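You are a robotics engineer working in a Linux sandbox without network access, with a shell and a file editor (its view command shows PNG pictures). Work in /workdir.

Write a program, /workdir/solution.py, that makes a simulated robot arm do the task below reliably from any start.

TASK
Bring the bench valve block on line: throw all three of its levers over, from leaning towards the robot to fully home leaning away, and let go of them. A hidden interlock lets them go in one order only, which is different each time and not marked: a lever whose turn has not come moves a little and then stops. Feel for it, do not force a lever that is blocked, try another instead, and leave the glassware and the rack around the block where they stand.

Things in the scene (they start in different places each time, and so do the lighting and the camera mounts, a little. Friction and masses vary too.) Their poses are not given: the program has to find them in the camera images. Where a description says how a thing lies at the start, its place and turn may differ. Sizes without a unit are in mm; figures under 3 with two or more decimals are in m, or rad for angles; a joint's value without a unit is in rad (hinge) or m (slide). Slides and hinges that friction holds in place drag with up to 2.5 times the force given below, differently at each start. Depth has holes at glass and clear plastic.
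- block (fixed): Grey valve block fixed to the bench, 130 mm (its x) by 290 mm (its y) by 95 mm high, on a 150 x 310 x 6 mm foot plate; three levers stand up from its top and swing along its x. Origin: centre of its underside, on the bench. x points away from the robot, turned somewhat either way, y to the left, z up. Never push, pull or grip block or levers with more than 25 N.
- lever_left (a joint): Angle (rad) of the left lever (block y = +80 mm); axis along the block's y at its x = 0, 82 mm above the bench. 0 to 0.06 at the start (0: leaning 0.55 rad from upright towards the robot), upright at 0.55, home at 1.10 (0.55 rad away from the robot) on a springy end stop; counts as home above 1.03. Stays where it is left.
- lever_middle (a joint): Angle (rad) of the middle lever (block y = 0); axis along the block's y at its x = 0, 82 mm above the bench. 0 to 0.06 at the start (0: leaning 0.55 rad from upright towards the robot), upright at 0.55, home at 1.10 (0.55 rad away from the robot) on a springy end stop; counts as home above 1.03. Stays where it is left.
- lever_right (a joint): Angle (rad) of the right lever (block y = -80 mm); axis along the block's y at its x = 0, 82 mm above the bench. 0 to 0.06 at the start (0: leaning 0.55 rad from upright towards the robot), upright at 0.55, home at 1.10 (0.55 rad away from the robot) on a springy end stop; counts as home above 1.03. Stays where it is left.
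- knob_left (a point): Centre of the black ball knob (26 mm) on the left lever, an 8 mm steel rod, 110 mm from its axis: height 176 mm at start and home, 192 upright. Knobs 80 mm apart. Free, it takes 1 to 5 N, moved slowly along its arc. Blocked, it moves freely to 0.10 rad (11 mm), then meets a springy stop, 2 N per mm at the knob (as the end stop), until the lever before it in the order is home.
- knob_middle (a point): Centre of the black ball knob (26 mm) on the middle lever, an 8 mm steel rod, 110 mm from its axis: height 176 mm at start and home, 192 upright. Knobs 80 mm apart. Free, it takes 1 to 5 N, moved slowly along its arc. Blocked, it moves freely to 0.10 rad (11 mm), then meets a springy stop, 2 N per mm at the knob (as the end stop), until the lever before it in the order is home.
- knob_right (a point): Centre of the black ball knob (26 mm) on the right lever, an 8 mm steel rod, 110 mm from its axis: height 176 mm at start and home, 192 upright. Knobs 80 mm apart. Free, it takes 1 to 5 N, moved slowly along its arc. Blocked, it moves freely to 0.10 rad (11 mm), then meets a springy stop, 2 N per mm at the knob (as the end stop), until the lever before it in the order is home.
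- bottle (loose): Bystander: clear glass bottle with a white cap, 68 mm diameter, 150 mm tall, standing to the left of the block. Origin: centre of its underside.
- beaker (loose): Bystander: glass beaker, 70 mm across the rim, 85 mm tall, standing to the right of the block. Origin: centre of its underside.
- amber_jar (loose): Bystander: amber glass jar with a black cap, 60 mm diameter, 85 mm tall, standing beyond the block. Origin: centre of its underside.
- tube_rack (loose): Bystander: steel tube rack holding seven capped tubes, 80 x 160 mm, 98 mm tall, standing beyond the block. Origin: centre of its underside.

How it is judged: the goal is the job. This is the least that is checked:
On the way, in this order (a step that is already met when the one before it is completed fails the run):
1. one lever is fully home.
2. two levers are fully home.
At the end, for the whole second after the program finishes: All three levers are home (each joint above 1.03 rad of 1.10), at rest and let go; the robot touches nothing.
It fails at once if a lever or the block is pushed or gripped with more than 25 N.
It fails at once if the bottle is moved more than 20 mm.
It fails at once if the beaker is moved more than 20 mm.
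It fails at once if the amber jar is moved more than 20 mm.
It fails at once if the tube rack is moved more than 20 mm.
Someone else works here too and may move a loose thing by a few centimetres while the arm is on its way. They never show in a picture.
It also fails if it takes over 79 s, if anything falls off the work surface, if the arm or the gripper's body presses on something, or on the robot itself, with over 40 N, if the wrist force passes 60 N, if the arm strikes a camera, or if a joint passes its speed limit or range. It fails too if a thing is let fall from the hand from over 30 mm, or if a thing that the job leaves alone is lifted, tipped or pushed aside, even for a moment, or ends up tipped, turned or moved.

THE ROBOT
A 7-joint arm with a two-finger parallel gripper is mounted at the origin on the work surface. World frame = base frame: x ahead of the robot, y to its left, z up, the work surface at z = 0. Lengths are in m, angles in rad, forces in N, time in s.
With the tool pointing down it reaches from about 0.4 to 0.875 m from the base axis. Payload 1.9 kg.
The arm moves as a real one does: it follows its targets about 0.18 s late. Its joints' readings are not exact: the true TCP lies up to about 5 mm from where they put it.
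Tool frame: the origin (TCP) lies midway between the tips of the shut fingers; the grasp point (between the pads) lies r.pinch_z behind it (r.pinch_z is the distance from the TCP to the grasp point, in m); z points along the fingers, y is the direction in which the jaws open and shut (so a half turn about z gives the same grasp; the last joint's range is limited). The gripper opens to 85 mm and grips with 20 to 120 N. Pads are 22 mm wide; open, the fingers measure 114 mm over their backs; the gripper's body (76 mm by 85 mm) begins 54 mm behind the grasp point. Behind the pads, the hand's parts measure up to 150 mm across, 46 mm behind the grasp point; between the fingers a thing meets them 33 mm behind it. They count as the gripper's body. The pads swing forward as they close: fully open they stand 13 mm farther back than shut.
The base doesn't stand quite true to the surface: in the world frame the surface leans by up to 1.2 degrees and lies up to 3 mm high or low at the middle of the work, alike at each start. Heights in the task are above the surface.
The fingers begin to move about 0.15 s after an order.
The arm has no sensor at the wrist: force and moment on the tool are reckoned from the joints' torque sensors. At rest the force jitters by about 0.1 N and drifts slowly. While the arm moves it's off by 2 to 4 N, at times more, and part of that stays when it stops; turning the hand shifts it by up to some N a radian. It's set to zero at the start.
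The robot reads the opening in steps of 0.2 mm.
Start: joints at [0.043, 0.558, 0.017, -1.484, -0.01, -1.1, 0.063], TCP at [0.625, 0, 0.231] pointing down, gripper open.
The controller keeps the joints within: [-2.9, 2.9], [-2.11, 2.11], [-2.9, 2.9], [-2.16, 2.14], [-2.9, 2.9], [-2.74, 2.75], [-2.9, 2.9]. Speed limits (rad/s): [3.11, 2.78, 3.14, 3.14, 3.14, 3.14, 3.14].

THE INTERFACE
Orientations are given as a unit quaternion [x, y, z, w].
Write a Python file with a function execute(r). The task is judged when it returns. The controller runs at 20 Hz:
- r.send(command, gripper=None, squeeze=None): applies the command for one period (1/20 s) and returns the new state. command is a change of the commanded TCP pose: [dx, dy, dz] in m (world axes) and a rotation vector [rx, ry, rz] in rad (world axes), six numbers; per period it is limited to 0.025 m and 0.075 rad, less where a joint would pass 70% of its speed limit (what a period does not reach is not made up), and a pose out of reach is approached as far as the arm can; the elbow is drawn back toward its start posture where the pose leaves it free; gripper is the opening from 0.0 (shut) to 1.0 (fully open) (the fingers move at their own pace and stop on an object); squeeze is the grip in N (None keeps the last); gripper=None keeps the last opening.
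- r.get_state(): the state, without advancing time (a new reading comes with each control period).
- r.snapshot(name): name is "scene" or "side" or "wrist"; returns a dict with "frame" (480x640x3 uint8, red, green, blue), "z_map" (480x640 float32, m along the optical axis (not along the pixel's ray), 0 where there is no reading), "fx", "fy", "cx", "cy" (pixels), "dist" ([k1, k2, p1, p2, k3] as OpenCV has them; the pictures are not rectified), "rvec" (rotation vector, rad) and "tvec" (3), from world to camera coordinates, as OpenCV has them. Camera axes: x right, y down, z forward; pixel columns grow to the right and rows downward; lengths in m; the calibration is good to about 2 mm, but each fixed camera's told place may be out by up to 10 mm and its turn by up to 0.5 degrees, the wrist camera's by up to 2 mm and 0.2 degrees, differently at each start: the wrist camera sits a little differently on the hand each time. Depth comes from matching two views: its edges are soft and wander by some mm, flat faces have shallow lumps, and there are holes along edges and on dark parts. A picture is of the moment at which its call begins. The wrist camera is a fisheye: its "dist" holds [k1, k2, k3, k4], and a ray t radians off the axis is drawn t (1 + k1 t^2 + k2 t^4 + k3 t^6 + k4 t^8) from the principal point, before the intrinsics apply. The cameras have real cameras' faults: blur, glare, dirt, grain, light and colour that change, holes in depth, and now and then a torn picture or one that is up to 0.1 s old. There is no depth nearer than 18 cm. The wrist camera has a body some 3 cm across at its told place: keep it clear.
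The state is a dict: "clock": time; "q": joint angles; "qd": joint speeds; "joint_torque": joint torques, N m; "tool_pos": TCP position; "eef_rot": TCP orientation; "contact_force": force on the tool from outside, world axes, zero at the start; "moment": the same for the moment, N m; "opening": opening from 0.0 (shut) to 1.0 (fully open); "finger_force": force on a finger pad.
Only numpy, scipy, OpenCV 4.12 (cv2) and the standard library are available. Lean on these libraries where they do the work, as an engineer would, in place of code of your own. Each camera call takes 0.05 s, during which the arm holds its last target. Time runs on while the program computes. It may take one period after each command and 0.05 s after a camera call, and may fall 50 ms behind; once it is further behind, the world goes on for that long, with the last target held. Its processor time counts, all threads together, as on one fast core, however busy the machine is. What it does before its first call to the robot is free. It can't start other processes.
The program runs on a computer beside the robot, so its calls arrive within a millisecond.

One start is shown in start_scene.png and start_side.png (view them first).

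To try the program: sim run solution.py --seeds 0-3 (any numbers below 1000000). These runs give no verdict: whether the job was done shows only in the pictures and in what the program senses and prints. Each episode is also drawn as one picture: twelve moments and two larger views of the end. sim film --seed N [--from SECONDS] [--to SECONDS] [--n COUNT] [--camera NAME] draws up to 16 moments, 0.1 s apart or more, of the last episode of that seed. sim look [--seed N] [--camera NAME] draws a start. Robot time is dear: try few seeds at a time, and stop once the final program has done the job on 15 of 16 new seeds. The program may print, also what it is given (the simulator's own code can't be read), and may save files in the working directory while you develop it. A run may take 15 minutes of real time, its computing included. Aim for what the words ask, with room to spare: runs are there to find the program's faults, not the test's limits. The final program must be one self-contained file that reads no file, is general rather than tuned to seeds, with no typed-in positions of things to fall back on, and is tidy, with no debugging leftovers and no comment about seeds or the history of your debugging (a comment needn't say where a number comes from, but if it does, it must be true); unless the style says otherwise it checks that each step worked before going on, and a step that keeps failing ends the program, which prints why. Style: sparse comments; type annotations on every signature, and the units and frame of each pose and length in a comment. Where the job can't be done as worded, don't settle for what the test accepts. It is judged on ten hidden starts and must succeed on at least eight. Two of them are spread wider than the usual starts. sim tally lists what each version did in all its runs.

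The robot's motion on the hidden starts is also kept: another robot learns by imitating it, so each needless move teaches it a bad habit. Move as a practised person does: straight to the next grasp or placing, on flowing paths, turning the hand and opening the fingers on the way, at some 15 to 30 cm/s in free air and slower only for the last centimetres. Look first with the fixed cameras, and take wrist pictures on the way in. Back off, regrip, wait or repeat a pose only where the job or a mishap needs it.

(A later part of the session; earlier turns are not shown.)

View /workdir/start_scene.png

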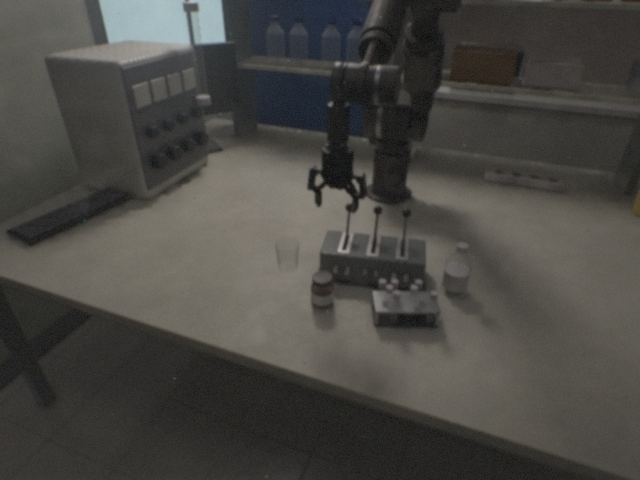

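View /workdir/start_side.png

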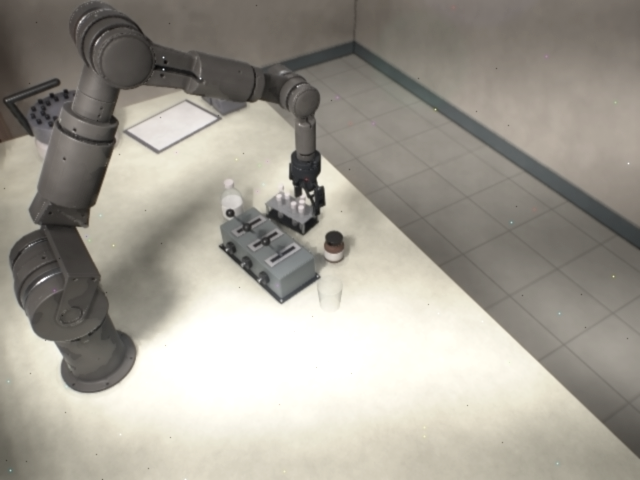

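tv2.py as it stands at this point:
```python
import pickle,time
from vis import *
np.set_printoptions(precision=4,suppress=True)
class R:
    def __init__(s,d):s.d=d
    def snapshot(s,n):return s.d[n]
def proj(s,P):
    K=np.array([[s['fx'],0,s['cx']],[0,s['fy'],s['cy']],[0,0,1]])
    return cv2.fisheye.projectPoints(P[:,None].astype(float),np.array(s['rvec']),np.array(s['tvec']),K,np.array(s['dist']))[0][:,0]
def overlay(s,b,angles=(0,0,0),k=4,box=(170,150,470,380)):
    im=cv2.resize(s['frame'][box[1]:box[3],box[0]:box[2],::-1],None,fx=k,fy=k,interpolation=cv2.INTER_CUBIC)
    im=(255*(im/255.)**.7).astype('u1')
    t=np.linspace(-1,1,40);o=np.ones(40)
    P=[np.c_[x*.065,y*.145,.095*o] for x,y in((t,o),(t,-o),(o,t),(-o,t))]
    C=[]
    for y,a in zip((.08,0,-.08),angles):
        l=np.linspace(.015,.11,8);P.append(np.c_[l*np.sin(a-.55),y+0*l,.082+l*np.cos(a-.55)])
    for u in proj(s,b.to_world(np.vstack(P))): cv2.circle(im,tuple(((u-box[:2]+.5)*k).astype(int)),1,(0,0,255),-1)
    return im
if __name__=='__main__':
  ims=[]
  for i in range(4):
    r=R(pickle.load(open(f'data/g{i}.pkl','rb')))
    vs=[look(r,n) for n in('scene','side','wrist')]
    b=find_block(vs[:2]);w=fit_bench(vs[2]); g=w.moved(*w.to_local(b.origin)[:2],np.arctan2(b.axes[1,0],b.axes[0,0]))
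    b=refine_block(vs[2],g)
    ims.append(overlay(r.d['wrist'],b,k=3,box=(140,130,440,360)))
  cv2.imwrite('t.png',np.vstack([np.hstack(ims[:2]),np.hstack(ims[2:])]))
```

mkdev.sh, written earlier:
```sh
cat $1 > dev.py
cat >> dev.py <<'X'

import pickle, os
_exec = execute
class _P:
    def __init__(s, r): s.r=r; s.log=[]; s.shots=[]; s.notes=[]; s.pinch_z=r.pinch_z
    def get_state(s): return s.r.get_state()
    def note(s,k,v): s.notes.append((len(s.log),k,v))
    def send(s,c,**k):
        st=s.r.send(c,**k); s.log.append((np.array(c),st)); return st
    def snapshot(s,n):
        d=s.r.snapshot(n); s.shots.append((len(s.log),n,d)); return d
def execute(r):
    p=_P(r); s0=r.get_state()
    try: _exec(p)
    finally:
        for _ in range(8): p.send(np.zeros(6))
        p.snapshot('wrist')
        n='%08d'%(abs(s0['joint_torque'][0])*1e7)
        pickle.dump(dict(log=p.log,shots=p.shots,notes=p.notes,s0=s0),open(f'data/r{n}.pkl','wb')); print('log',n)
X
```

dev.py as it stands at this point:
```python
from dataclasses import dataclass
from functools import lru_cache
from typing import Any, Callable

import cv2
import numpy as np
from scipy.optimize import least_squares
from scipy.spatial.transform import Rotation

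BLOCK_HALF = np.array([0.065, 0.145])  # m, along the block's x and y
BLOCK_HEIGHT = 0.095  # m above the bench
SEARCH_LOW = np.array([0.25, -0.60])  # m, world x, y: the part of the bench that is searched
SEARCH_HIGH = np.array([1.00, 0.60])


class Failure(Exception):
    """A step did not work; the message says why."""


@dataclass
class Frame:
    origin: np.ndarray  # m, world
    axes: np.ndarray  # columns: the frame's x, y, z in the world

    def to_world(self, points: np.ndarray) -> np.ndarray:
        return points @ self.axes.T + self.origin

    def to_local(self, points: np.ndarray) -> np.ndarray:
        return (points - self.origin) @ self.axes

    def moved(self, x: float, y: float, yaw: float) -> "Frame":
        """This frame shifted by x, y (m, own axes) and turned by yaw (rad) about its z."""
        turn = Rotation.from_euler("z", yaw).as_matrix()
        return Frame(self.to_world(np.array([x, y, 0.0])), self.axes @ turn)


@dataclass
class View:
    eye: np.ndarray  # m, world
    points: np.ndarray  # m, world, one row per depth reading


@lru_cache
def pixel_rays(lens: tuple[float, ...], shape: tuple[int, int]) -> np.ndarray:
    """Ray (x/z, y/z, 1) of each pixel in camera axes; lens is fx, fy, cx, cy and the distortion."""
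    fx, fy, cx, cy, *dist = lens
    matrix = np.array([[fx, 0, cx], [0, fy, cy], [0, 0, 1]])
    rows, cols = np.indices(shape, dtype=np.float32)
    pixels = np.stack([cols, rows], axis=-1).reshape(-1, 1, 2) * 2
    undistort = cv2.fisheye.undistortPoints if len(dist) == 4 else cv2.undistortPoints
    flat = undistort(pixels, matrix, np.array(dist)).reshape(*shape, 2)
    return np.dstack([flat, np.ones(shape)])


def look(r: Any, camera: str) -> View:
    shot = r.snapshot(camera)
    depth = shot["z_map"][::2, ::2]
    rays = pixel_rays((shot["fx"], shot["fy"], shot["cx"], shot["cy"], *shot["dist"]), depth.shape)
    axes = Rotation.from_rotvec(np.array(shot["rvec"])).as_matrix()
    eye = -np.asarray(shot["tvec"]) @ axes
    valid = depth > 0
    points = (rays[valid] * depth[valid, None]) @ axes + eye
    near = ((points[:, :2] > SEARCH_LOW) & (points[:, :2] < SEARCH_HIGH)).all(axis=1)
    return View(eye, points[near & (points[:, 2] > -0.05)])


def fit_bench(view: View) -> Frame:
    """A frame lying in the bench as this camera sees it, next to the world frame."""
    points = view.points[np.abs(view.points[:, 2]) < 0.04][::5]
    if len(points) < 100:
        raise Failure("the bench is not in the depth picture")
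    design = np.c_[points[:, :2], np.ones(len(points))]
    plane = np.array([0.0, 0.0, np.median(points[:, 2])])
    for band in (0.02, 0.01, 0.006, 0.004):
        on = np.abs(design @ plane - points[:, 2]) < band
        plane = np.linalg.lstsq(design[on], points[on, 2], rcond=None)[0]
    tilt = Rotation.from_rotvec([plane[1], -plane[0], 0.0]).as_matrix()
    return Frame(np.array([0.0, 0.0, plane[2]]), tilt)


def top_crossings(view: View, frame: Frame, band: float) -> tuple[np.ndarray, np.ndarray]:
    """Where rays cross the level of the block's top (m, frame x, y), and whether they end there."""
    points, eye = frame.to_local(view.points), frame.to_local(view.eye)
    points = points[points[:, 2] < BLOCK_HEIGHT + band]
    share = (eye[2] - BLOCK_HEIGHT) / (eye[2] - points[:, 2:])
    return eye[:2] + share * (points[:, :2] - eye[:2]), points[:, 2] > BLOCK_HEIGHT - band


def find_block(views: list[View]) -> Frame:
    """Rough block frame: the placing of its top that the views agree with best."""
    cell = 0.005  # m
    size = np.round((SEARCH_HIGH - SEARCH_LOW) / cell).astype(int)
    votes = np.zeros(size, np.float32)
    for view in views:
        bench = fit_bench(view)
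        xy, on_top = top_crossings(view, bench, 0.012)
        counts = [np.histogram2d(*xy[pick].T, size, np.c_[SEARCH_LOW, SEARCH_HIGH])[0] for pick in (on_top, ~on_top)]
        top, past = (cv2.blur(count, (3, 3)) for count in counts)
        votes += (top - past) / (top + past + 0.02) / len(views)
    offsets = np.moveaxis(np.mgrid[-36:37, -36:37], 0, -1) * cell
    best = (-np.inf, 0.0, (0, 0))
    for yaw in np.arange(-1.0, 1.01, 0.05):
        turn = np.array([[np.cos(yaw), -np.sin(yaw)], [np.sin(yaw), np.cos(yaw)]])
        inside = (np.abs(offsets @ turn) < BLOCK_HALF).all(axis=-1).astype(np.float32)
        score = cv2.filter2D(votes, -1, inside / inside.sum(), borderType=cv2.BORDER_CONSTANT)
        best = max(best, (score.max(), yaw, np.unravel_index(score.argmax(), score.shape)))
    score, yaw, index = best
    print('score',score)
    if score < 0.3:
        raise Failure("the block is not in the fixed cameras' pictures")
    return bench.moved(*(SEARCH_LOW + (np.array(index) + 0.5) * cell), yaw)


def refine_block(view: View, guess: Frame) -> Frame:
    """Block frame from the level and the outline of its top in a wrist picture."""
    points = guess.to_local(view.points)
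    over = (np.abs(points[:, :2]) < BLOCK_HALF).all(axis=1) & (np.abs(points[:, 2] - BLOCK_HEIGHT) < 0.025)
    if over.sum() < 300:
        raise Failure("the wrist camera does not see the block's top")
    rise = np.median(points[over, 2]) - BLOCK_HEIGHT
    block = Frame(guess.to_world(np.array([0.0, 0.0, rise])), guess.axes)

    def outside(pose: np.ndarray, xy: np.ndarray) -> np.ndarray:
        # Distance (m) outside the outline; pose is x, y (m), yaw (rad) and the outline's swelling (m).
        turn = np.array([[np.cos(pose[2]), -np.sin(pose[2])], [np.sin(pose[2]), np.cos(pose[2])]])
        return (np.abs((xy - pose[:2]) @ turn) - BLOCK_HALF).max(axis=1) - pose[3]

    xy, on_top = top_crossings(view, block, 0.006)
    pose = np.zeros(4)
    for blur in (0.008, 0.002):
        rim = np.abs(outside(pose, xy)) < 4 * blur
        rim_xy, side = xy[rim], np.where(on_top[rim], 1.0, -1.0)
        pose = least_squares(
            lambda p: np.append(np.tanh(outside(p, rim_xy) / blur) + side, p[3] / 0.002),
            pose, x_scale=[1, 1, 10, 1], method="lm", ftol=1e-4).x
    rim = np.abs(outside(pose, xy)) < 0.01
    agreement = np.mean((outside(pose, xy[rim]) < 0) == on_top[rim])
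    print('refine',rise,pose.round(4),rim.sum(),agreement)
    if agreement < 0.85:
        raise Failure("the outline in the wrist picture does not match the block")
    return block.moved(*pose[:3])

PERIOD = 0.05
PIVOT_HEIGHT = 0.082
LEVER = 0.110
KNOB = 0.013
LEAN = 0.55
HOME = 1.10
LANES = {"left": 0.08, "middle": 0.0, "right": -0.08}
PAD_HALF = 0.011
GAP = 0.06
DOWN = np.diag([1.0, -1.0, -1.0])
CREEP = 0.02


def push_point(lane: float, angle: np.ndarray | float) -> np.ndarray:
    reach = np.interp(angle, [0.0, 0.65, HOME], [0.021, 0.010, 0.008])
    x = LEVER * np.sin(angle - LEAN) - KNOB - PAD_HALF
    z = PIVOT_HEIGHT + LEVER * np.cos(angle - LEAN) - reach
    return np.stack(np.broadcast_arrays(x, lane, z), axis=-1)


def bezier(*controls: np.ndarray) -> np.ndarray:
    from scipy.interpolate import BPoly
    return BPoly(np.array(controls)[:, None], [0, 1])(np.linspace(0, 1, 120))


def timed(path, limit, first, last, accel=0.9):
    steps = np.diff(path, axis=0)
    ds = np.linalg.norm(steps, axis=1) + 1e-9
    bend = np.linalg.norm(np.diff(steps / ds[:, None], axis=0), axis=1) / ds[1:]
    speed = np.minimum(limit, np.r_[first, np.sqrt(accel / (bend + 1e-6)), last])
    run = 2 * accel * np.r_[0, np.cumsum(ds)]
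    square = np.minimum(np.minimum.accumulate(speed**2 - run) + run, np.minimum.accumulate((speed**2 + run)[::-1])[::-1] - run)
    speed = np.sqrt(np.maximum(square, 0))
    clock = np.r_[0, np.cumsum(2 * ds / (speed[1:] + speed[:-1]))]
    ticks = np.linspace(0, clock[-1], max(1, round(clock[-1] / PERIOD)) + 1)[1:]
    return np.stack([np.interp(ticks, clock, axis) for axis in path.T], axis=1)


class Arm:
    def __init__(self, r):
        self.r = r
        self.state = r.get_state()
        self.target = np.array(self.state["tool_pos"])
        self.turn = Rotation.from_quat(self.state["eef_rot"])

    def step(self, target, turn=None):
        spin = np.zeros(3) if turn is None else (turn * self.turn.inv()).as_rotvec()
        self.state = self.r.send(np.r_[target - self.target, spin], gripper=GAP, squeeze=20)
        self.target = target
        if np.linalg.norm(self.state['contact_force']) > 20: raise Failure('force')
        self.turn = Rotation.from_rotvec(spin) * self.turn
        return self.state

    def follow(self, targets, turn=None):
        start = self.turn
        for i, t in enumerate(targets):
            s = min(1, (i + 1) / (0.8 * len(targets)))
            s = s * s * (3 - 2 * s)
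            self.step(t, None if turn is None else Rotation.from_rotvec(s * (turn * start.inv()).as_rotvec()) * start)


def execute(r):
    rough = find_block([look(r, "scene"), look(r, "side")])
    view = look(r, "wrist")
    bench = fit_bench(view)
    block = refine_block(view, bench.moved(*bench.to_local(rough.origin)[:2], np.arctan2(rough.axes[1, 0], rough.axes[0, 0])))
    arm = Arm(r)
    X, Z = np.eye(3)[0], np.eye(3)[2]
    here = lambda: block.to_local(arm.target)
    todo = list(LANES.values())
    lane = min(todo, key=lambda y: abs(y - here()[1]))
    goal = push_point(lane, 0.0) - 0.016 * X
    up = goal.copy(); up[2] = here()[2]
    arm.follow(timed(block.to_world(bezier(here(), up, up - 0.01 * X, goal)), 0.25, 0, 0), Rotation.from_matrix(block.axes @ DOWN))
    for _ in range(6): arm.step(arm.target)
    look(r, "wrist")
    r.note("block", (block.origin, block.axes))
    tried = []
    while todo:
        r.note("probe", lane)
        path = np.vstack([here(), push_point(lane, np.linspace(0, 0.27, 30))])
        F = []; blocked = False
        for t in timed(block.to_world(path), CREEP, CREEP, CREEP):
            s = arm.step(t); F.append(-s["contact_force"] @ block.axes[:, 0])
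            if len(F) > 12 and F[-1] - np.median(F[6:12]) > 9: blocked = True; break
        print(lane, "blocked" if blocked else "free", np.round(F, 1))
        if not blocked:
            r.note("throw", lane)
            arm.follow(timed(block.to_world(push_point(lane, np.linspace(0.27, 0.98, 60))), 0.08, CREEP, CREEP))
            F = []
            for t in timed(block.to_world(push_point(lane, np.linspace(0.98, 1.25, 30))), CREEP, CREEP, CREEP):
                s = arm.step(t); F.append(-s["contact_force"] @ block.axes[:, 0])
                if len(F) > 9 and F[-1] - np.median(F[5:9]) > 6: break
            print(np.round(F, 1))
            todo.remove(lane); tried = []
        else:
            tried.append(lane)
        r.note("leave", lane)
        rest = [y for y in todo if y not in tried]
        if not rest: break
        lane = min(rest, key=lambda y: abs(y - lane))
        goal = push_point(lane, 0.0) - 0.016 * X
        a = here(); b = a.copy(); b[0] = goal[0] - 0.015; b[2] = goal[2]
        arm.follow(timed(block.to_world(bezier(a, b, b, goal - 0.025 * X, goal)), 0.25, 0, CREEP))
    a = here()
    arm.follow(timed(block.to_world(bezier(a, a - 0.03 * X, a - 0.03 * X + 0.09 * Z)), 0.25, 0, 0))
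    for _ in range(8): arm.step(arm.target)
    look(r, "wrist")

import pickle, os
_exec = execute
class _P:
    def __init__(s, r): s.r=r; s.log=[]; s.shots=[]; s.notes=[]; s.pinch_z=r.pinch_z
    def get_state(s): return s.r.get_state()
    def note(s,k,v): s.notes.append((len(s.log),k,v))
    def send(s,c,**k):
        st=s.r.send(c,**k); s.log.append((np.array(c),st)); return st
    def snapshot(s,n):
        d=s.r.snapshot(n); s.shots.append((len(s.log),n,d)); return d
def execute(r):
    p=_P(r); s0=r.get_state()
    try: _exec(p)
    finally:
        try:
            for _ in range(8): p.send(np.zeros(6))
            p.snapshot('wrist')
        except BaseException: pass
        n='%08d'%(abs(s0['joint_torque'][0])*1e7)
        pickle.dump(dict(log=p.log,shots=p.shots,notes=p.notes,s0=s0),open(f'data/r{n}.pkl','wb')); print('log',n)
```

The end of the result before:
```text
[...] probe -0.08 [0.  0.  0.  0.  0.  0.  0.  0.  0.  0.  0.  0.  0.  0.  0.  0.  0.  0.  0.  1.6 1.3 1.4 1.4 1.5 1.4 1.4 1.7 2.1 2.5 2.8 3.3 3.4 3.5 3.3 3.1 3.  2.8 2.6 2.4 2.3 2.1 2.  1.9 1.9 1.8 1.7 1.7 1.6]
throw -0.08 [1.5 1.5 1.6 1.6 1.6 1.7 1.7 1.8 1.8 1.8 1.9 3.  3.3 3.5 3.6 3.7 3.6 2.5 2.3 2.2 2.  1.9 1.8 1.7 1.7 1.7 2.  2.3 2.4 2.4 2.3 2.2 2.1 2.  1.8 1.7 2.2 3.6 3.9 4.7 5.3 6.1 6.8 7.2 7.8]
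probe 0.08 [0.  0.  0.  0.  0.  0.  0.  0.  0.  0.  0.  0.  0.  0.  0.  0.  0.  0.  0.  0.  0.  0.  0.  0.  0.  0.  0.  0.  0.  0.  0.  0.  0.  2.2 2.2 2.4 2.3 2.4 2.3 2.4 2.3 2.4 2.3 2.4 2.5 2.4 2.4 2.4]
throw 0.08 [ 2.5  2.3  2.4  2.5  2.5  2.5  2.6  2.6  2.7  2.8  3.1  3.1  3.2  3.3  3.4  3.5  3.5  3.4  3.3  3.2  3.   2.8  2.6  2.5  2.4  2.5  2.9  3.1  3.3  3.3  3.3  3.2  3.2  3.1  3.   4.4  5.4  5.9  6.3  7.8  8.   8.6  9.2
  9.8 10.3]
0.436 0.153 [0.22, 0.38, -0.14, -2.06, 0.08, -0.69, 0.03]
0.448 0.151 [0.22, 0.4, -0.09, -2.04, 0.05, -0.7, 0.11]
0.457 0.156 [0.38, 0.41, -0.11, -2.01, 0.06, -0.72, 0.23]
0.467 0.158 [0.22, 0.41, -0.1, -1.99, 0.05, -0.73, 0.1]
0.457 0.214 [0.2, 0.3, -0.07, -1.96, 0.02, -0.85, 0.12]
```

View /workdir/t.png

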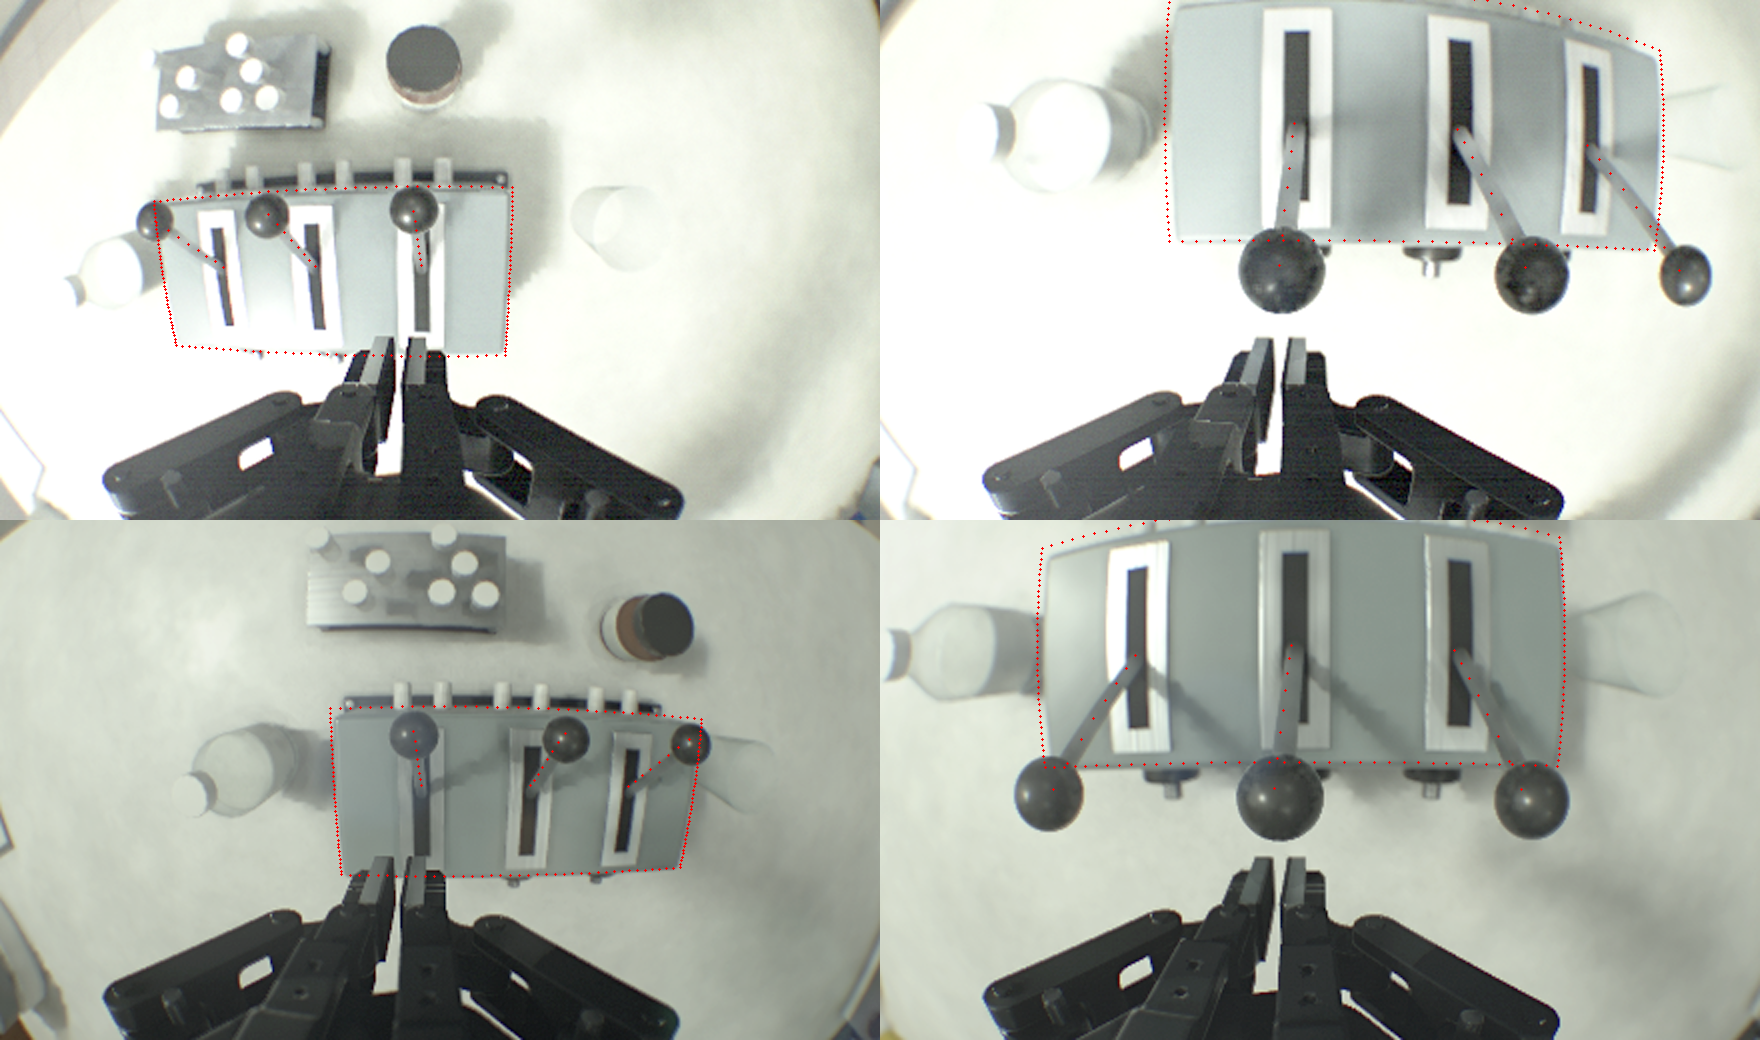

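```bash
cd /workdir; cat > solution.py <<'E'
"""Throw the three interlocked levers of the valve block home, finding their order by feel.

The knobs are pushed along their arcs with the edges of the nearly shut pads, never gripped.
Block frame: origin under the block's centre, x along the throw, y to the left, z up from the bench.
"""
from dataclasses import dataclass
from enum import Enum
from functools import lru_cache
from typing import Any

import cv2
import numpy as np
from scipy.interpolate import BPoly
from scipy.optimize import least_squares
from scipy.spatial.transform import Rotation

BLOCK_HALF = np.array([0.065, 0.145])  # m, block x, y
BLOCK_HEIGHT = 0.095  # m, block z
EDGE_ROUNDING = 0.0015  # m by which the flat of the top looks smaller all round
LANES = {"left": 0.08, "middle": 0.0, "right": -0.08}  # m, block y
PIVOT_HEIGHT = 0.082  # m, block z
LEVER_LENGTH = 0.110  # m
UPRIGHT, HOME = 0.55, 1.10  # rad, lever angles
KNOB_TO_TCP = 0.013 + 0.011  # m, block x: knob radius and half a pad's width

SEARCH_LOW = np.array([0.25, -0.60])  # m, world x, y
SEARCH_HIGH = np.array([1.00, 0.60])  # m, world x, y
LOOKOUT = np.array([-0.04, 0.0, 0.25])  # m, block frame: TCP for a second wrist picture

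PERIOD = 0.05  # s
TRAVEL, THROW, CREEP = 0.25, 0.13, 0.035  # m/s
ACCELERATION = 0.8  # m/s^2
TURN_RATE = 0.8  # rad/s, mean
OPENING = 0.06  # the knob rides in the narrow gap between the pads
TOOL_DOWN = np.diag([1.0, -1.0, -1.0])  # tool axes in the block frame

RUN_UP = -0.14  # rad: a push begins this far short of the lever's start
PAST_INTERLOCK, NEAR_HOME, OVERRUN = 0.28, 1.00, 1.32  # rad, lever angles
STOP_RISES = (4.5, 7.0)  # N above a lever's own drag that mean a stop: first round, second round
PAD_LIMITS = (6.5, 11.0)  # N, least and most pad load at which a push ends
WRIST_LIMIT = 15.0  # N

X_AXIS, _, Z_AXIS = np.eye(3)


class Failure(Exception):
    """A step did not work; the message says why."""


class Outcome(Enum):
    HOME = "home"
    BLOCKED = "blocked"
    MISSED = "not where it was seen"


@dataclass
class Frame:
    origin: np.ndarray  # m, world
    axes: np.ndarray  # columns: the frame's x, y, z in the world

    def to_world(self, points: np.ndarray) -> np.ndarray:
        return points @ self.axes.T + self.origin

    def to_local(self, points: np.ndarray) -> np.ndarray:
        return (points - self.origin) @ self.axes

    def moved(self, x: float, y: float, yaw: float) -> "Frame":
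        """This frame shifted by x, y (m, own axes) and turned by yaw (rad) about its z."""
        turn = Rotation.from_euler("z", yaw).as_matrix()
        return Frame(self.to_world(np.array([x, y, 0.0])), self.axes @ turn)


@dataclass
class View:
    eye: np.ndarray  # m, world
    points: np.ndarray  # m, world, one row per depth reading


@lru_cache
def pixel_rays(lens: tuple[float, ...], shape: tuple[int, int]) -> np.ndarray:
    """Ray (x/z, y/z, 1) of every second pixel, camera axes; lens is fx, fy, cx, cy, distortion."""
    fx, fy, cx, cy, *dist = lens
    matrix = np.array([[fx, 0, cx], [0, fy, cy], [0, 0, 1]])
    rows, cols = np.indices(shape, dtype=np.float32)
    pixels = 2 * np.stack([cols, rows], axis=-1).reshape(-1, 1, 2)
    undistort = cv2.fisheye.undistortPoints if len(dist) == 4 else cv2.undistortPoints
    flat = undistort(pixels, matrix, np.array(dist)).reshape(*shape, 2)
    return np.dstack([flat, np.ones(shape)])


def look(r: Any, camera: str) -> View:
    shot = r.snapshot(camera)
    depth = shot["z_map"][::2, ::2]
    rays = pixel_rays((shot["fx"], shot["fy"], shot["cx"], shot["cy"], *shot["dist"]), depth.shape)
    axes = Rotation.from_rotvec(np.array(shot["rvec"])).as_matrix()
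    eye = -np.asarray(shot["tvec"]) @ axes
    valid = depth > 0
    points = (rays[valid] * depth[valid, None]) @ axes + eye
    near = ((points[:, :2] > SEARCH_LOW) & (points[:, :2] < SEARCH_HIGH)).all(axis=1)
    return View(eye, points[near & (points[:, 2] > -0.05)])


def fit_bench(view: View) -> Frame:
    """The world frame, tilted and raised into the bench as this view has it."""
    points = view.points[np.abs(view.points[:, 2]) < 0.04][::5]
    if len(points) < 100:
        raise Failure("the bench is not in the depth picture")
    design = np.c_[points[:, :2], np.ones(len(points))]
    plane = np.array([0.0, 0.0, np.median(points[:, 2])])
    for band in (0.02, 0.01, 0.006, 0.004):  # m, world z
        on = np.abs(design @ plane - points[:, 2]) < band
        plane = np.linalg.lstsq(design[on], points[on, 2], rcond=None)[0]
    tilt = Rotation.from_rotvec([plane[1], -plane[0], 0.0]).as_matrix()
    return Frame(plane[2] * Z_AXIS, tilt)


def top_crossings(view: View, frame: Frame, band: float) -> tuple[np.ndarray, np.ndarray]:
    """Where rays cross the level of the block's top (m, frame x, y); which end within band (m) of it."""
    points, eye = frame.to_local(view.points), frame.to_local(view.eye)
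    points = points[points[:, 2] < BLOCK_HEIGHT + band]
    share = (eye[2] - BLOCK_HEIGHT) / (eye[2] - points[:, 2:])
    return eye[:2] + share * (points[:, :2] - eye[:2]), points[:, 2] > BLOCK_HEIGHT - band


def outside_top(xy: np.ndarray, yaw: float) -> np.ndarray:
    """How far (m) points xy (m, from its centre) lie outside the block's top, turned by yaw (rad)."""
    turn = np.array([[np.cos(yaw), -np.sin(yaw)], [np.sin(yaw), np.cos(yaw)]])
    return (np.abs(xy @ turn) - BLOCK_HALF).max(axis=-1)


def find_block(views: list[View]) -> Frame:
    """Rough block frame: the placing of its top that the views agree with best."""
    cell = 0.005  # m
    size = np.round((SEARCH_HIGH - SEARCH_LOW) / cell).astype(int)
    bounds = np.c_[SEARCH_LOW, SEARCH_HIGH]
    benches = [fit_bench(view) for view in views]
    votes = np.zeros(size, np.float32)
    for view, bench in zip(views, benches):
        xy, on_top = top_crossings(view, bench, 0.012)
        top, past = (cv2.blur(np.histogram2d(*xy[rays].T, size, bounds)[0], (3, 3))
                     for rays in (on_top, ~on_top))
        votes += (top - past) / (top + past + 0.02) / len(views)
    offsets = np.moveaxis(np.mgrid[-33:34, -33:34], 0, -1) * cell
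    placings = []
    for yaw in np.arange(-1.0, 1.01, 0.05):
        inside = (outside_top(offsets, yaw) < 0).astype(np.float32)
        scores = cv2.filter2D(votes, -1, inside / inside.sum(), borderType=cv2.BORDER_CONSTANT)
        placings.append((scores.max(), yaw, np.unravel_index(scores.argmax(), scores.shape)))
    score, yaw, index = max(placings)
    if score < 0.3:
        raise Failure("the block is not in the fixed cameras' pictures")
    return benches[0].moved(*(SEARCH_LOW + (np.array(index) + 0.5) * cell), yaw)


def outline_misfit(fit: np.ndarray, xy: np.ndarray, on_top: np.ndarray, blur: float) -> np.ndarray:
    """Residuals; fit is x, y (m), yaw (rad) and inset (m) of the outline in the frame of xy (m)."""
    outside = np.tanh((outside_top(xy - fit[:2], fit[2]) + fit[3]) / blur)
    return np.append(outside + np.where(on_top, 1.0, -1.0), (fit[3] - EDGE_ROUNDING) / 0.0005)


def refine_block(view: View, rough: Frame) -> Frame:
    """Block frame from the level and the outline of its top in a wrist picture."""
    bench = fit_bench(view)
    block = bench.moved(*bench.to_local(rough.origin)[:2], np.arctan2(rough.axes[1, 0], rough.axes[0, 0]))
    points = block.to_local(view.points)
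    rises = points[outside_top(points[:, :2], 0.0) < 0, 2] - BLOCK_HEIGHT  # m, block z
    rises = rises[np.abs(rises) < 0.02]
    if len(rises) < 300:
        raise Failure("the wrist camera sees too little of the block's top")
    block = Frame(block.to_world(np.median(rises) * Z_AXIS), block.axes)

    xy, on_top = top_crossings(view, block, 0.006)
    fit = np.zeros(4)
    for blur in (0.008, 0.002):  # m
        rim = np.abs(outside_top(xy - fit[:2], fit[2])) < 4 * blur
        if rim.sum() < 150:
            raise Failure("the wrist camera sees too little of the block's outline")
        fit = least_squares(outline_misfit, fit, args=(xy[rim], on_top[rim], blur),
                            x_scale=[1, 1, 10, 1], method="lm", ftol=1e-4).x
    inside = outside_top(xy[rim] - fit[:2], fit[2]) + fit[3] < 0
    if np.mean(inside == on_top[rim]) < 0.88:
        raise Failure("the outline in the wrist picture does not match the block")
    return block.moved(*fit[:3])


def push_point(lane: float, angle: float) -> np.ndarray:
    """TCP (m, block frame) touching the knob of lane (m, block y) at angle (rad); level below 0."""
    lean = max(angle, 0.0) - UPRIGHT
    # The tips reach below the knob's centre (m), less as it rolls down the pads, and clear the rod.
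    reach = np.interp(angle, [0.0, 0.65, HOME], [0.020, 0.010, 0.008])
    return np.array([LEVER_LENGTH * (np.sin(lean) + min(angle, 0.0)) - KNOB_TO_TCP, lane,
                     PIVOT_HEIGHT + LEVER_LENGTH * np.cos(lean) - reach])


def pushed_angle(tcp: np.ndarray) -> float:
    """Lever angle (rad) that goes with a TCP (m, block frame) touching the knob."""
    return UPRIGHT + float(np.arcsin(np.clip((tcp[0] + KNOB_TO_TCP) / LEVER_LENGTH, -1, 1)))


def timed_curve(controls: np.ndarray, end_speed: float, least_time: float) -> np.ndarray:
    """One point per period along the Bezier curve of controls (m, any frame); speed in m/s, time in s."""
    path = BPoly(controls[:, None], [0, 1])(np.linspace(0, 1, 150))
    steps = np.diff(path, axis=0)
    lengths = np.linalg.norm(steps, axis=1) + 1e-9
    bends = np.linalg.norm(np.diff(steps / lengths[:, None], axis=0), axis=1) / lengths[1:]
    caps = np.r_[0, np.clip(ACCELERATION / (bends + 1e-6), CREEP**2, TRAVEL**2), end_speed**2]
    gains = 2 * ACCELERATION * np.r_[0, np.cumsum(lengths)]
    speeding = np.minimum.accumulate(caps - gains) + gains
    braking = np.minimum.accumulate((caps + gains)[::-1])[::-1] - gains
    speeds = np.sqrt(np.minimum(speeding, braking).clip(1e-12))
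    clock = np.r_[0, np.cumsum(2 * lengths / (speeds[1:] + speeds[:-1]))]
    ticks = np.linspace(0, clock[-1], int(np.ceil(max(clock[-1], least_time) / PERIOD)) + 1)[1:]
    return np.stack([np.interp(ticks, clock, axis) for axis in path.T], axis=1)


class Arm:
    """Keeps the commanded pose and moves it."""

    def __init__(self, r: Any) -> None:
        self.r = r
        self.state = r.get_state()
        self.target = np.array(self.state["tool_pos"])  # m, world
        self.attitude = Rotation.from_quat(self.state["eef_rot"])  # world

    def step(self, target: np.ndarray, spin: np.ndarray | None = None) -> None:
        """One period towards target (m, world), turning by the rotation vector spin (rad, world)."""
        spin = np.zeros(3) if spin is None else spin
        self.state = self.r.send(np.r_[target - self.target, spin], gripper=OPENING, squeeze=20.0)
        self.target = target
        self.attitude = Rotation.from_rotvec(spin) * self.attitude

    def glide(self, block: Frame, controls: list[np.ndarray], end_speed: float) -> None:
        """Sweep along a curve with these further controls (m, block frame), squaring up to the block."""
        turn = (Rotation.from_matrix(block.axes @ TOOL_DOWN) * self.attitude.inv()).as_rotvec()
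        curve = np.vstack([self.target, block.to_world(np.array(controls))])
        targets = timed_curve(curve, end_speed, np.linalg.norm(turn) / TURN_RATE)
        shares = np.diff(1 - np.cos(np.linspace(0, np.pi, len(targets) + 1))) / 2
        for tick, (target, share) in enumerate(zip(targets, shares)):
            self.step(target, share * turn)
            unloaded = tick * PERIOD > 0.4  # s, for the force of the last push to fade
            if unloaded and np.linalg.norm(self.state["contact_force"]) > WRIST_LIMIT:
                self.step(targets[tick - 5])
                raise Failure("the hand met something on its way")

    def settle(self) -> None:
        for _ in range(20):
            self.step(self.target)
            if np.abs(self.state["qd"]).max() < 0.03:
                return


def survey(arm: Arm, rough: Frame) -> Frame:
    """Measure the block again, from above it."""
    above = rough.to_local(arm.target)
    above[2] = LOOKOUT[2]
    arm.glide(rough, [above, above, LOOKOUT], 0.0)
    arm.settle()
    try:
        return refine_block(look(arm.r, "wrist"), rough)
    except Failure:
        return refine_block(look(arm.r, "wrist"), rough)


def locate(arm: Arm) -> Frame:
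    try:
        rough = find_block([look(arm.r, "scene"), look(arm.r, "side")])
    except Failure:
        rough = find_block([look(arm.r, camera) for camera in ("scene", "side", "wrist")])
    try:
        return refine_block(look(arm.r, "wrist"), rough)
    except Failure as failure:
        print(f"Looking again: {failure}.")
        return survey(arm, rough)


def line_up(arm: Arm, block: Frame, lane: float) -> None:
    """Swing in behind the knob of lane (m, block y): down from above, or round from another lane."""
    here, goal = block.to_local(arm.target), push_point(lane, RUN_UP)  # m, block frame
    behind = goal - 0.015 * X_AXIS
    if here[2] > PIVOT_HEIGHT + LEVER_LENGTH:
        corner = np.array([goal[0] - 0.005, lane, here[2]])
    else:
        corner = np.array([goal[0] - 0.010, here[1], goal[2]])
    arm.glide(block, [corner, corner, behind, goal], CREEP)


def push(arm: Arm, block: Frame, lane: float, stop_rise: float) -> tuple[Outcome, float]:
    """Push the knob of lane (m, block y) until it resists; also gives the angle (rad) reached."""
    idle_force = np.array(arm.state["contact_force"])  # N, world
    first_loads: list[float] = []
    limit = PAD_LIMITS[1]
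    angle, speed = RUN_UP, CREEP
    while angle < OVERRUN:
        angle += speed * PERIOD / LEVER_LENGTH
        arm.step(block.to_world(push_point(lane, angle)))
        reached = pushed_angle(block.to_local(arm.state["tool_pos"]))
        load = 2 * arm.state["finger_force"]  # N, on both pads
        if load > 0.3 and len(first_loads) < 3:
            first_loads.append(load)
            if len(first_loads) == 3:
                limit = np.clip(np.median(first_loads) + stop_rise, *PAD_LIMITS)
        if load > limit or np.linalg.norm(arm.state["contact_force"] - idle_force) > WRIST_LIMIT:
            return Outcome.HOME if reached > HOME - 0.01 else Outcome.BLOCKED, reached
        if reached > PAST_INTERLOCK and not first_loads:
            break
        # Creep wherever a stop may come, and whenever the lever grows heavy.
        if PAST_INTERLOCK < angle < NEAR_HOME and load < limit - 1.5:
            braking = np.sqrt(CREEP**2 + ACCELERATION * (NEAR_HOME - angle) * LEVER_LENGTH)
            speed = min(speed + ACCELERATION * PERIOD, THROW, braking)
        else:
            speed = CREEP
    return Outcome.MISSED, reached


def withdraw(arm: Arm, block: Frame) -> None:
    back = block.to_local(arm.target) - 0.03 * X_AXIS  # m, block frame
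    arm.glide(block, [back, back + 0.05 * Z_AXIS], 0.0)
    arm.settle()


def throw_next(arm: Arm, block: Frame, waiting: list[str]) -> tuple[Outcome, str]:
    """Try the waiting levers, nearest first, until one goes home or is missed."""
    for stop_rise in STOP_RISES:
        untried = list(waiting)
        while untried:
            hand_y = block.to_local(arm.target)[1]  # m, block y
            name = untried.pop(int(np.argmin([abs(LANES[lever] - hand_y) for lever in untried])))
            line_up(arm, block, LANES[name])
            outcome, angle = push(arm, block, LANES[name], stop_rise)
            print(f"The {name} lever is {outcome.value} (pushed to {angle:.2f} rad).")
            if outcome is not Outcome.BLOCKED:
                return outcome, name
    withdraw(arm, block)
    raise Failure(f"none of these levers gives way: {', '.join(waiting)}")


def throw_levers(arm: Arm) -> None:
    block = locate(arm)
    waiting = list(LANES)
    misses = 0
    while waiting:
        outcome, name = throw_next(arm, block, waiting)
        if outcome is Outcome.HOME:
            waiting.remove(name)
            continue
        misses += 1
        if misses > 2:
            withdraw(arm, block)
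            raise Failure(f"the fingers keep missing the {name} knob")
        block = survey(arm, block)
    withdraw(arm, block)
    if arm.state["finger_force"] > 0.3:
        raise Failure("the fingers still touch something")


def execute(r: Any) -> None:
    try:
        throw_levers(Arm(r))
    except Failure as failure:
        print(f"Stopped: {failure}.")
    else:
        print("All three levers are home and let go.")
E
python3 - <<'E'
s=open('mkdev.sh').read()
s=s.replace("    p=_P(r); s0=r.get_state()\n","""    p=_P(r); s0=r.get_state()
    global refine_block, push
    _rb,_pu=refine_block,push
    def refine_block(v,g):
        b=_rb(v,g); p.note('block',(b.origin,b.axes)); print('block',b.origin.round(3),round(np.arctan2(b.axes[1,0],b.axes[0,0]),2)); return b
    def push(a,b,l,s):
        p.note('push',l); o=_pu(a,b,l,s); p.note('leave',o[0].name); return o
""")
open('mkdev.sh','w').write(s)
E
cat > an.py <<'E'
import pickle,sys,numpy as np,cv2
from tv2 import Frame,overlay
np.set_printoptions(precision=1,suppress=True,linewidth=250)
ims=[]
for n in sys.argv[1:]:
    d=pickle.load(open(f'data/r{n}.pkl','rb'))
    o,A=[n[2] for n in d['notes'] if n[1]=='block'][0]
    L=[s for c,s in d['log']];P=np.array([(s['tool_pos']-o)@A for s in L]);C=np.array([c for c,s in d['log']])
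    N=[x for x in d['notes'] if x[1]!='block'];ang={.08:0,0.:0,-.08:0};prev=0
    print(n,'minq4',min(s['q'][3] for s in L).round(2),'rmin',min(np.hypot(*s['tool_pos'][:2]) for s in L).round(3),'maxspin',np.linalg.norm(C[:,3:],axis=1).max().round(3))
    for (i,_,l),(j,_,res) in zip(N[::2],N[1::2]):
        cl=9
        for y,a in ang.items():
            k=np.array([.11*np.sin(a-.55),y,.082+.11*np.cos(a-.55)]);D=k-P[prev+(9 if prev else 0):i]
            cl=min(cl,np.linalg.norm(np.c_[(abs(D[:,0])-.011).clip(0),(abs(D[:,1])-.015).clip(0),(-D[:,2]).clip(0)],axis=1).min()-.013)
        f=np.array([2*s['finger_force'] for s in L[i:j+4]]);t=np.argmax(f>.3)
        fm=max(np.linalg.norm(s['contact_force']) for s in L[prev+(9 if prev else 0):i])
        print(' ',l,res,'transit %.2fs clear %.0f F %.1f; touch at'%((i-prev)*.05,cl*1e3,fm),(P[i+t]-[0,l,0])*1e3,f[t:])
        ang[l]=1.1 if res=='HOME' else .1;prev=j
    ims.append(overlay(d['shots'][-1][2],Frame(o,A),(1.1,1.1,1.1),k=2,box=(100,100,540,330)))
if len(ims)%2: ims.append(ims[0]*0)
cv2.imwrite('t.png',np.vstack([np.hstack(ims[i:i+2]) for i in range(0,len(ims),2)]))
E
sh mkdev.sh solution.py; sim run dev.py --seeds 1,3,4,5 | tee out.txt; python3 an.py $(awk '$1=="log"{print $2}' out.txt)
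```

View /workdir/t.png

```text
seed 1: ran (20.81 s, 0.06 s of it while the program computed)
  peaks (forces smoothed over 0.04 s; joint_speed as a share of its limit): {'wrist_N': 13.39, 'joint_speed': 0.22}
  printed:
    block [ 0.608  0.194 -0.   ] 0.45
    The right lever is blocked (pushed to 0.21 rad).
    The middle lever is blocked (pushed to 0.19 rad).
    The left lever is home (pushed to 1.14 rad).
    The middle lever is blocked (pushed to 0.19 rad).
    The right lever is home (pushed to 1.14 rad).
    The middle lever is home (pushed to 1.14 rad).
    All three levers are home and let go.
    log 03280911
seed 3: ran (18.71 s, 0.06 s of it while the program computed)
  peaks (forces smoothed over 0.04 s; joint_speed as a share of its limit): {'wrist_N': 16.41, 'joint_speed': 0.22}
  printed:
    block [0.587 0.01  0.001] 0.11
    The middle lever is blocked (pushed to 0.16 rad).
    The left lever is blocked (pushed to 0.17 rad).
    The right lever is home (pushed to 1.17 rad).
    The middle lever is home (pushed to 1.11 rad).
    The left lever is home (pushed to 1.12 rad).
    All three levers are home and let go.
    log 03327885
seed 4: ran (17.91 s, 0.06 s of it while the program computed)
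  peaks (forces smoothed over 0.04 s; joint_speed as a share of its limit): {'wrist_N': 14.56, 'joint_speed': 0.21}
  printed:
    block [ 0.539  0.035 -0.001] 0.04
    The middle lever is blocked (pushed to 0.02 rad).
    The left lever is home (pushed to 1.11 rad).
    The middle lever is blocked (pushed to 0.15 rad).
    The right lever is home (pushed to 1.12 rad).
    The middle lever is home (pushed to 1.11 rad).
    All three levers are home and let go.
    log 03292149
seed 5: ran (16.6 s, 0.05 s of it while the program computed)
  peaks (forces smoothed over 0.04 s; joint_speed as a share of its limit): {'wrist_N': 17.5, 'joint_speed': 0.22}
  printed:
    block [ 0.643  0.056 -0.   ] 0.08
    The right lever is blocked (pushed to 0.23 rad).
    The middle lever is home (pushed to 1.12 rad).
    The left lever is home (pushed to 1.12 rad).
    The right lever is home (pushed to 1.12 rad).
    All three levers are home and let go.
    log 03314857
seed 1 drawn, picture: /workdir/pics/film_14_1.png
seed 3 drawn, picture: /workdir/pics/film_14_3.png
seed 4 drawn, picture: /workdir/pics/film_14_4.png
seed 5 drawn, picture: /workdir/pics/film_14_5.png
4 run
03280911 minq4 -1.84 rmin 0.531 maxspin 0.033
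  -0.08 BLOCKED transit 1.05s clear 19 F 3.1; touch at [-77.   -0.1 159.8] [1.5 1.6 1.6 1.7 1.8 2.2 3.  3.8 4.5 5.3 6.3 7.3 7.8 8.8 9.5 7.3]
  0.0 BLOCKED transit 0.90s clear 10 F 3.1; touch at [-80.9  -0.5 157.5] [ 2.2  2.4  2.3  2.   1.7  1.6  1.7  2.8  3.8  5.   5.8  6.7  8.   8.9 10.4 10.4 10.3]
  0.08 HOME transit 0.90s clear 11 F 3.3; touch at [-82.4  -0.1 157. ] [ 2.6  3.6  3.9  3.5  2.7  2.2  2.3  2.2  2.2  2.1  2.1  2.1  1.9  1.7  1.6  1.6  1.6  1.6  1.7  1.7  1.7  1.8  1.8  2.8  3.1  3.3  3.3  3.1  2.9  2.6  2.2  2.2  1.8  1.7  2.2  2.7  3.   3.2  4.9  6.2  7.8  8.2  9.1 10.2  8.3  8.2]
  0.0 BLOCKED transit 1.20s clear 26 F 3.6; touch at [-69.3  -0.3 165.1] [ 2.2  3.5  4.8  5.9  6.9  7.8  8.7 10.2 10.9 11.9 11.4]
  -0.08 HOME transit 0.90s clear 9 F 3.5; touch at [-67.7   0.1 166. ] [1.3 1.4 1.4 1.4 1.4 1.4 1.5 1.4 1.4 1.5 1.6 1.6 1.6 1.8 2.  2.9 3.1 3.1 2.1 2.  1.8 1.7 1.5 1.5 1.5 1.9 2.4 2.7 2.7 2.7 3.8 5.2 6.7 7.4 7.9 6.1 6.5]
  0.0 HOME transit 1.20s clear 25 F 3.4; touch at [-68.1  -0.1 166. ] [ 2.   2.1  2.2  2.3  2.4  2.1  2.1  2.1  2.   2.   1.9  1.8  1.9  1.9  2.1  2.3  2.4  2.4  2.2  2.1  2.   2.   1.9  2.   2.2  2.7  3.1  3.2  3.1  2.9  5.6  6.3  7.9  8.5 10.2  9.1  8.5]
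03327885 minq4 -1.95 rmin 0.483 maxspin 0.008
  0.0 BLOCKED transit 1.15s clear 16 F 2.6; touch at [-80.2  -0.1 157.8] [1.2 2.1 2.1 2.  2.2 2.3 3.3 4.2 5.1 6.1 6.8 8.  8.5 9.3 8.8]
  0.08 BLOCKED transit 0.85s clear 14 F 3.1; touch at [-80.6   1.8 157.7] [1.6 1.7 1.7 1.4 1.3 1.3 2.1 3.  4.4 5.5 6.3 6.8 8.  9.2 8.9 8.6]
  -0.08 HOME transit 1.15s clear 10 F 3.2; touch at [-82.   -0.3 157.3] [ 2.   4.1  4.6  4.8  4.7  4.3  4.   3.7  3.5  3.3  3.1  3.1  2.7  2.6  2.5  2.3  2.1  2.1  2.1  2.1  2.2  2.3  2.4  3.5  4.2  4.6  4.7  4.3  3.7  3.3  2.8  2.8  2.4  2.2  2.6  3.1  3.4  3.5  4.9  6.   6.9  7.9  8.2 11.2 11.  11.4  8.5  8.4]
  0.0 HOME transit 1.20s clear 24 F 2.9; touch at [-69.5  -1.2 165.3] [1.5 2.2 3.2 3.6 3.5 3.3 3.2 3.2 3.3 3.  2.6 2.5 2.5 2.6 2.7 3.3 3.5 3.7 3.8 3.5 3.3 2.9 2.8 2.7 2.6 2.8 3.2 3.8 4.  4.1 5.3 7.  8.5 9.1 5.7 5. ]
  0.08 HOME transit 1.20s clear 25 F 3.4; touch at [-71.1   0.6 164.3] [1.4 1.6 1.6 1.5 1.5 1.7 1.6 1.5 1.5 1.5 1.4 1.3 1.3 1.4 1.4 1.5 1.8 1.9 2.  2.1 2.  1.7 1.6 1.4 1.3 1.2 1.2 1.7 2.3 2.6 2.8 4.7 6.1 7.8 8.9 9.6 8.1 7.4]
03292149 minq4 -2.06 rmin 0.437 maxspin 0.003
  0.0 BLOCKED transit 1.35s clear 16 F 3.0; touch at [-83.9   0.4 156.8] [ 5.1  7.9 10.1 10.5 10.2  9.6  9.2  8.7  6.7]
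  0.08 HOME transit 0.80s clear 25 F 2.9; touch at [-79.5   1.2 158.6] [2.1 2.4 2.4 2.3 2.3 2.2 2.2 2.2 2.2 2.2 2.1 2.1 2.1 2.2 2.2 2.2 2.2 2.3 2.4 2.5 2.6 2.9 3.1 3.3 3.4 3.4 3.3 3.  2.4 2.2 2.1 2.1 2.6 3.  3.9 5.1 6.5 7.8 8.4 9.7 8.2 8. ]
  0.0 BLOCKED transit 1.20s clear 24 F 3.0; touch at [-74.4  -1.1 162.1] [ 2.1  2.2  2.9  4.4  5.4  6.7  7.4  8.3  9.5 10.   9.5]
  -0.08 HOME transit 0.85s clear 14 F 3.3; touch at [-80.8  -0.5 157.9] [3.4 3.7 3.9 3.8 3.6 3.3 3.3 3.4 3.5 3.4 2.9 2.6 2.5 2.4 2.4 2.4 2.4 2.5 2.6 2.7 2.8 2.9 4.1 4.5 4.9 4.5 3.9 3.8 3.4 2.8 2.7 2.5 2.5 2.9 3.4 3.6 3.7 6.3 7.2 8.4 8.5 9.7 7.3 6.8]
  0.0 HOME transit 1.20s clear 24 F 2.3; touch at [-70.8   0.6 164.3] [0.5 2.3 2.5 2.5 2.6 2.9 2.9 2.8 2.4 2.4 2.4 2.4 2.4 2.5 2.6 2.6 3.  3.1 3.3 3.5 3.5 3.3 2.9 2.5 2.3 2.2 2.2 2.6 3.1 3.4 3.5 6.1 7.4 7.7 8.7 8.4 7.8]
03314857 minq4 -1.8 rmin 0.544 maxspin 0.007
  -0.08 BLOCKED transit 0.95s clear 17 F 3.0; touch at [-82.8  -0.9 157.2] [ 4.9  6.8  7.4  6.9  6.1  5.1  4.7  4.5  4.8  5.2  5.7  6.4  7.   7.7  8.5  9.8 10.3 11.7 12.1 13.7 14.9 14.6]
  0.0 HOME transit 0.90s clear 8 F 2.5; touch at [-79.7   0.3 158.6] [ 3.   3.4  3.7  3.7  3.6  3.3  3.1  3.   2.9  2.7  2.5  2.5  2.5  2.6  2.6  2.6  2.7  2.8  2.9  3.   3.1  4.   4.3  4.6  4.7  4.7  4.5  4.1  3.5  3.6  3.   2.9  3.4  3.8  4.1  4.2  6.   7.5  8.6 10.   9.8  8.   7.7]
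  0.08 HOME transit 1.20s clear 16 F 3.0; touch at [-82.1   0.8 157.2] [ 2.7  3.3  3.8  3.5  3.2  3.4  3.1  2.9  2.8  2.7  2.5  2.3  2.3  2.4  2.3  2.3  2.3  2.4  2.5  2.5  2.6  2.7  2.8  3.5  3.7  3.9  4.   3.7  3.5  3.2  2.9  2.7  2.6  2.7  3.2  3.7  4.   4.1  6.5  7.7  9.7 10.3 10.4  9.1  9.1]
  -0.08 HOME transit 1.45s clear 27 F 2.0; touch at [-69.2   0.4 165. ] [1.9 2.  2.2 1.8 1.8 1.9 1.8 1.8 1.8 1.9 1.9 2.  2.1 2.2 2.2 2.5 2.7 2.8 2.8 2.7 2.5 2.3 2.2 2.1 2.  2.  2.5 3.  3.4 3.5 3.5 6.  7.4 8.4 8.9 9.5 8.9]
```

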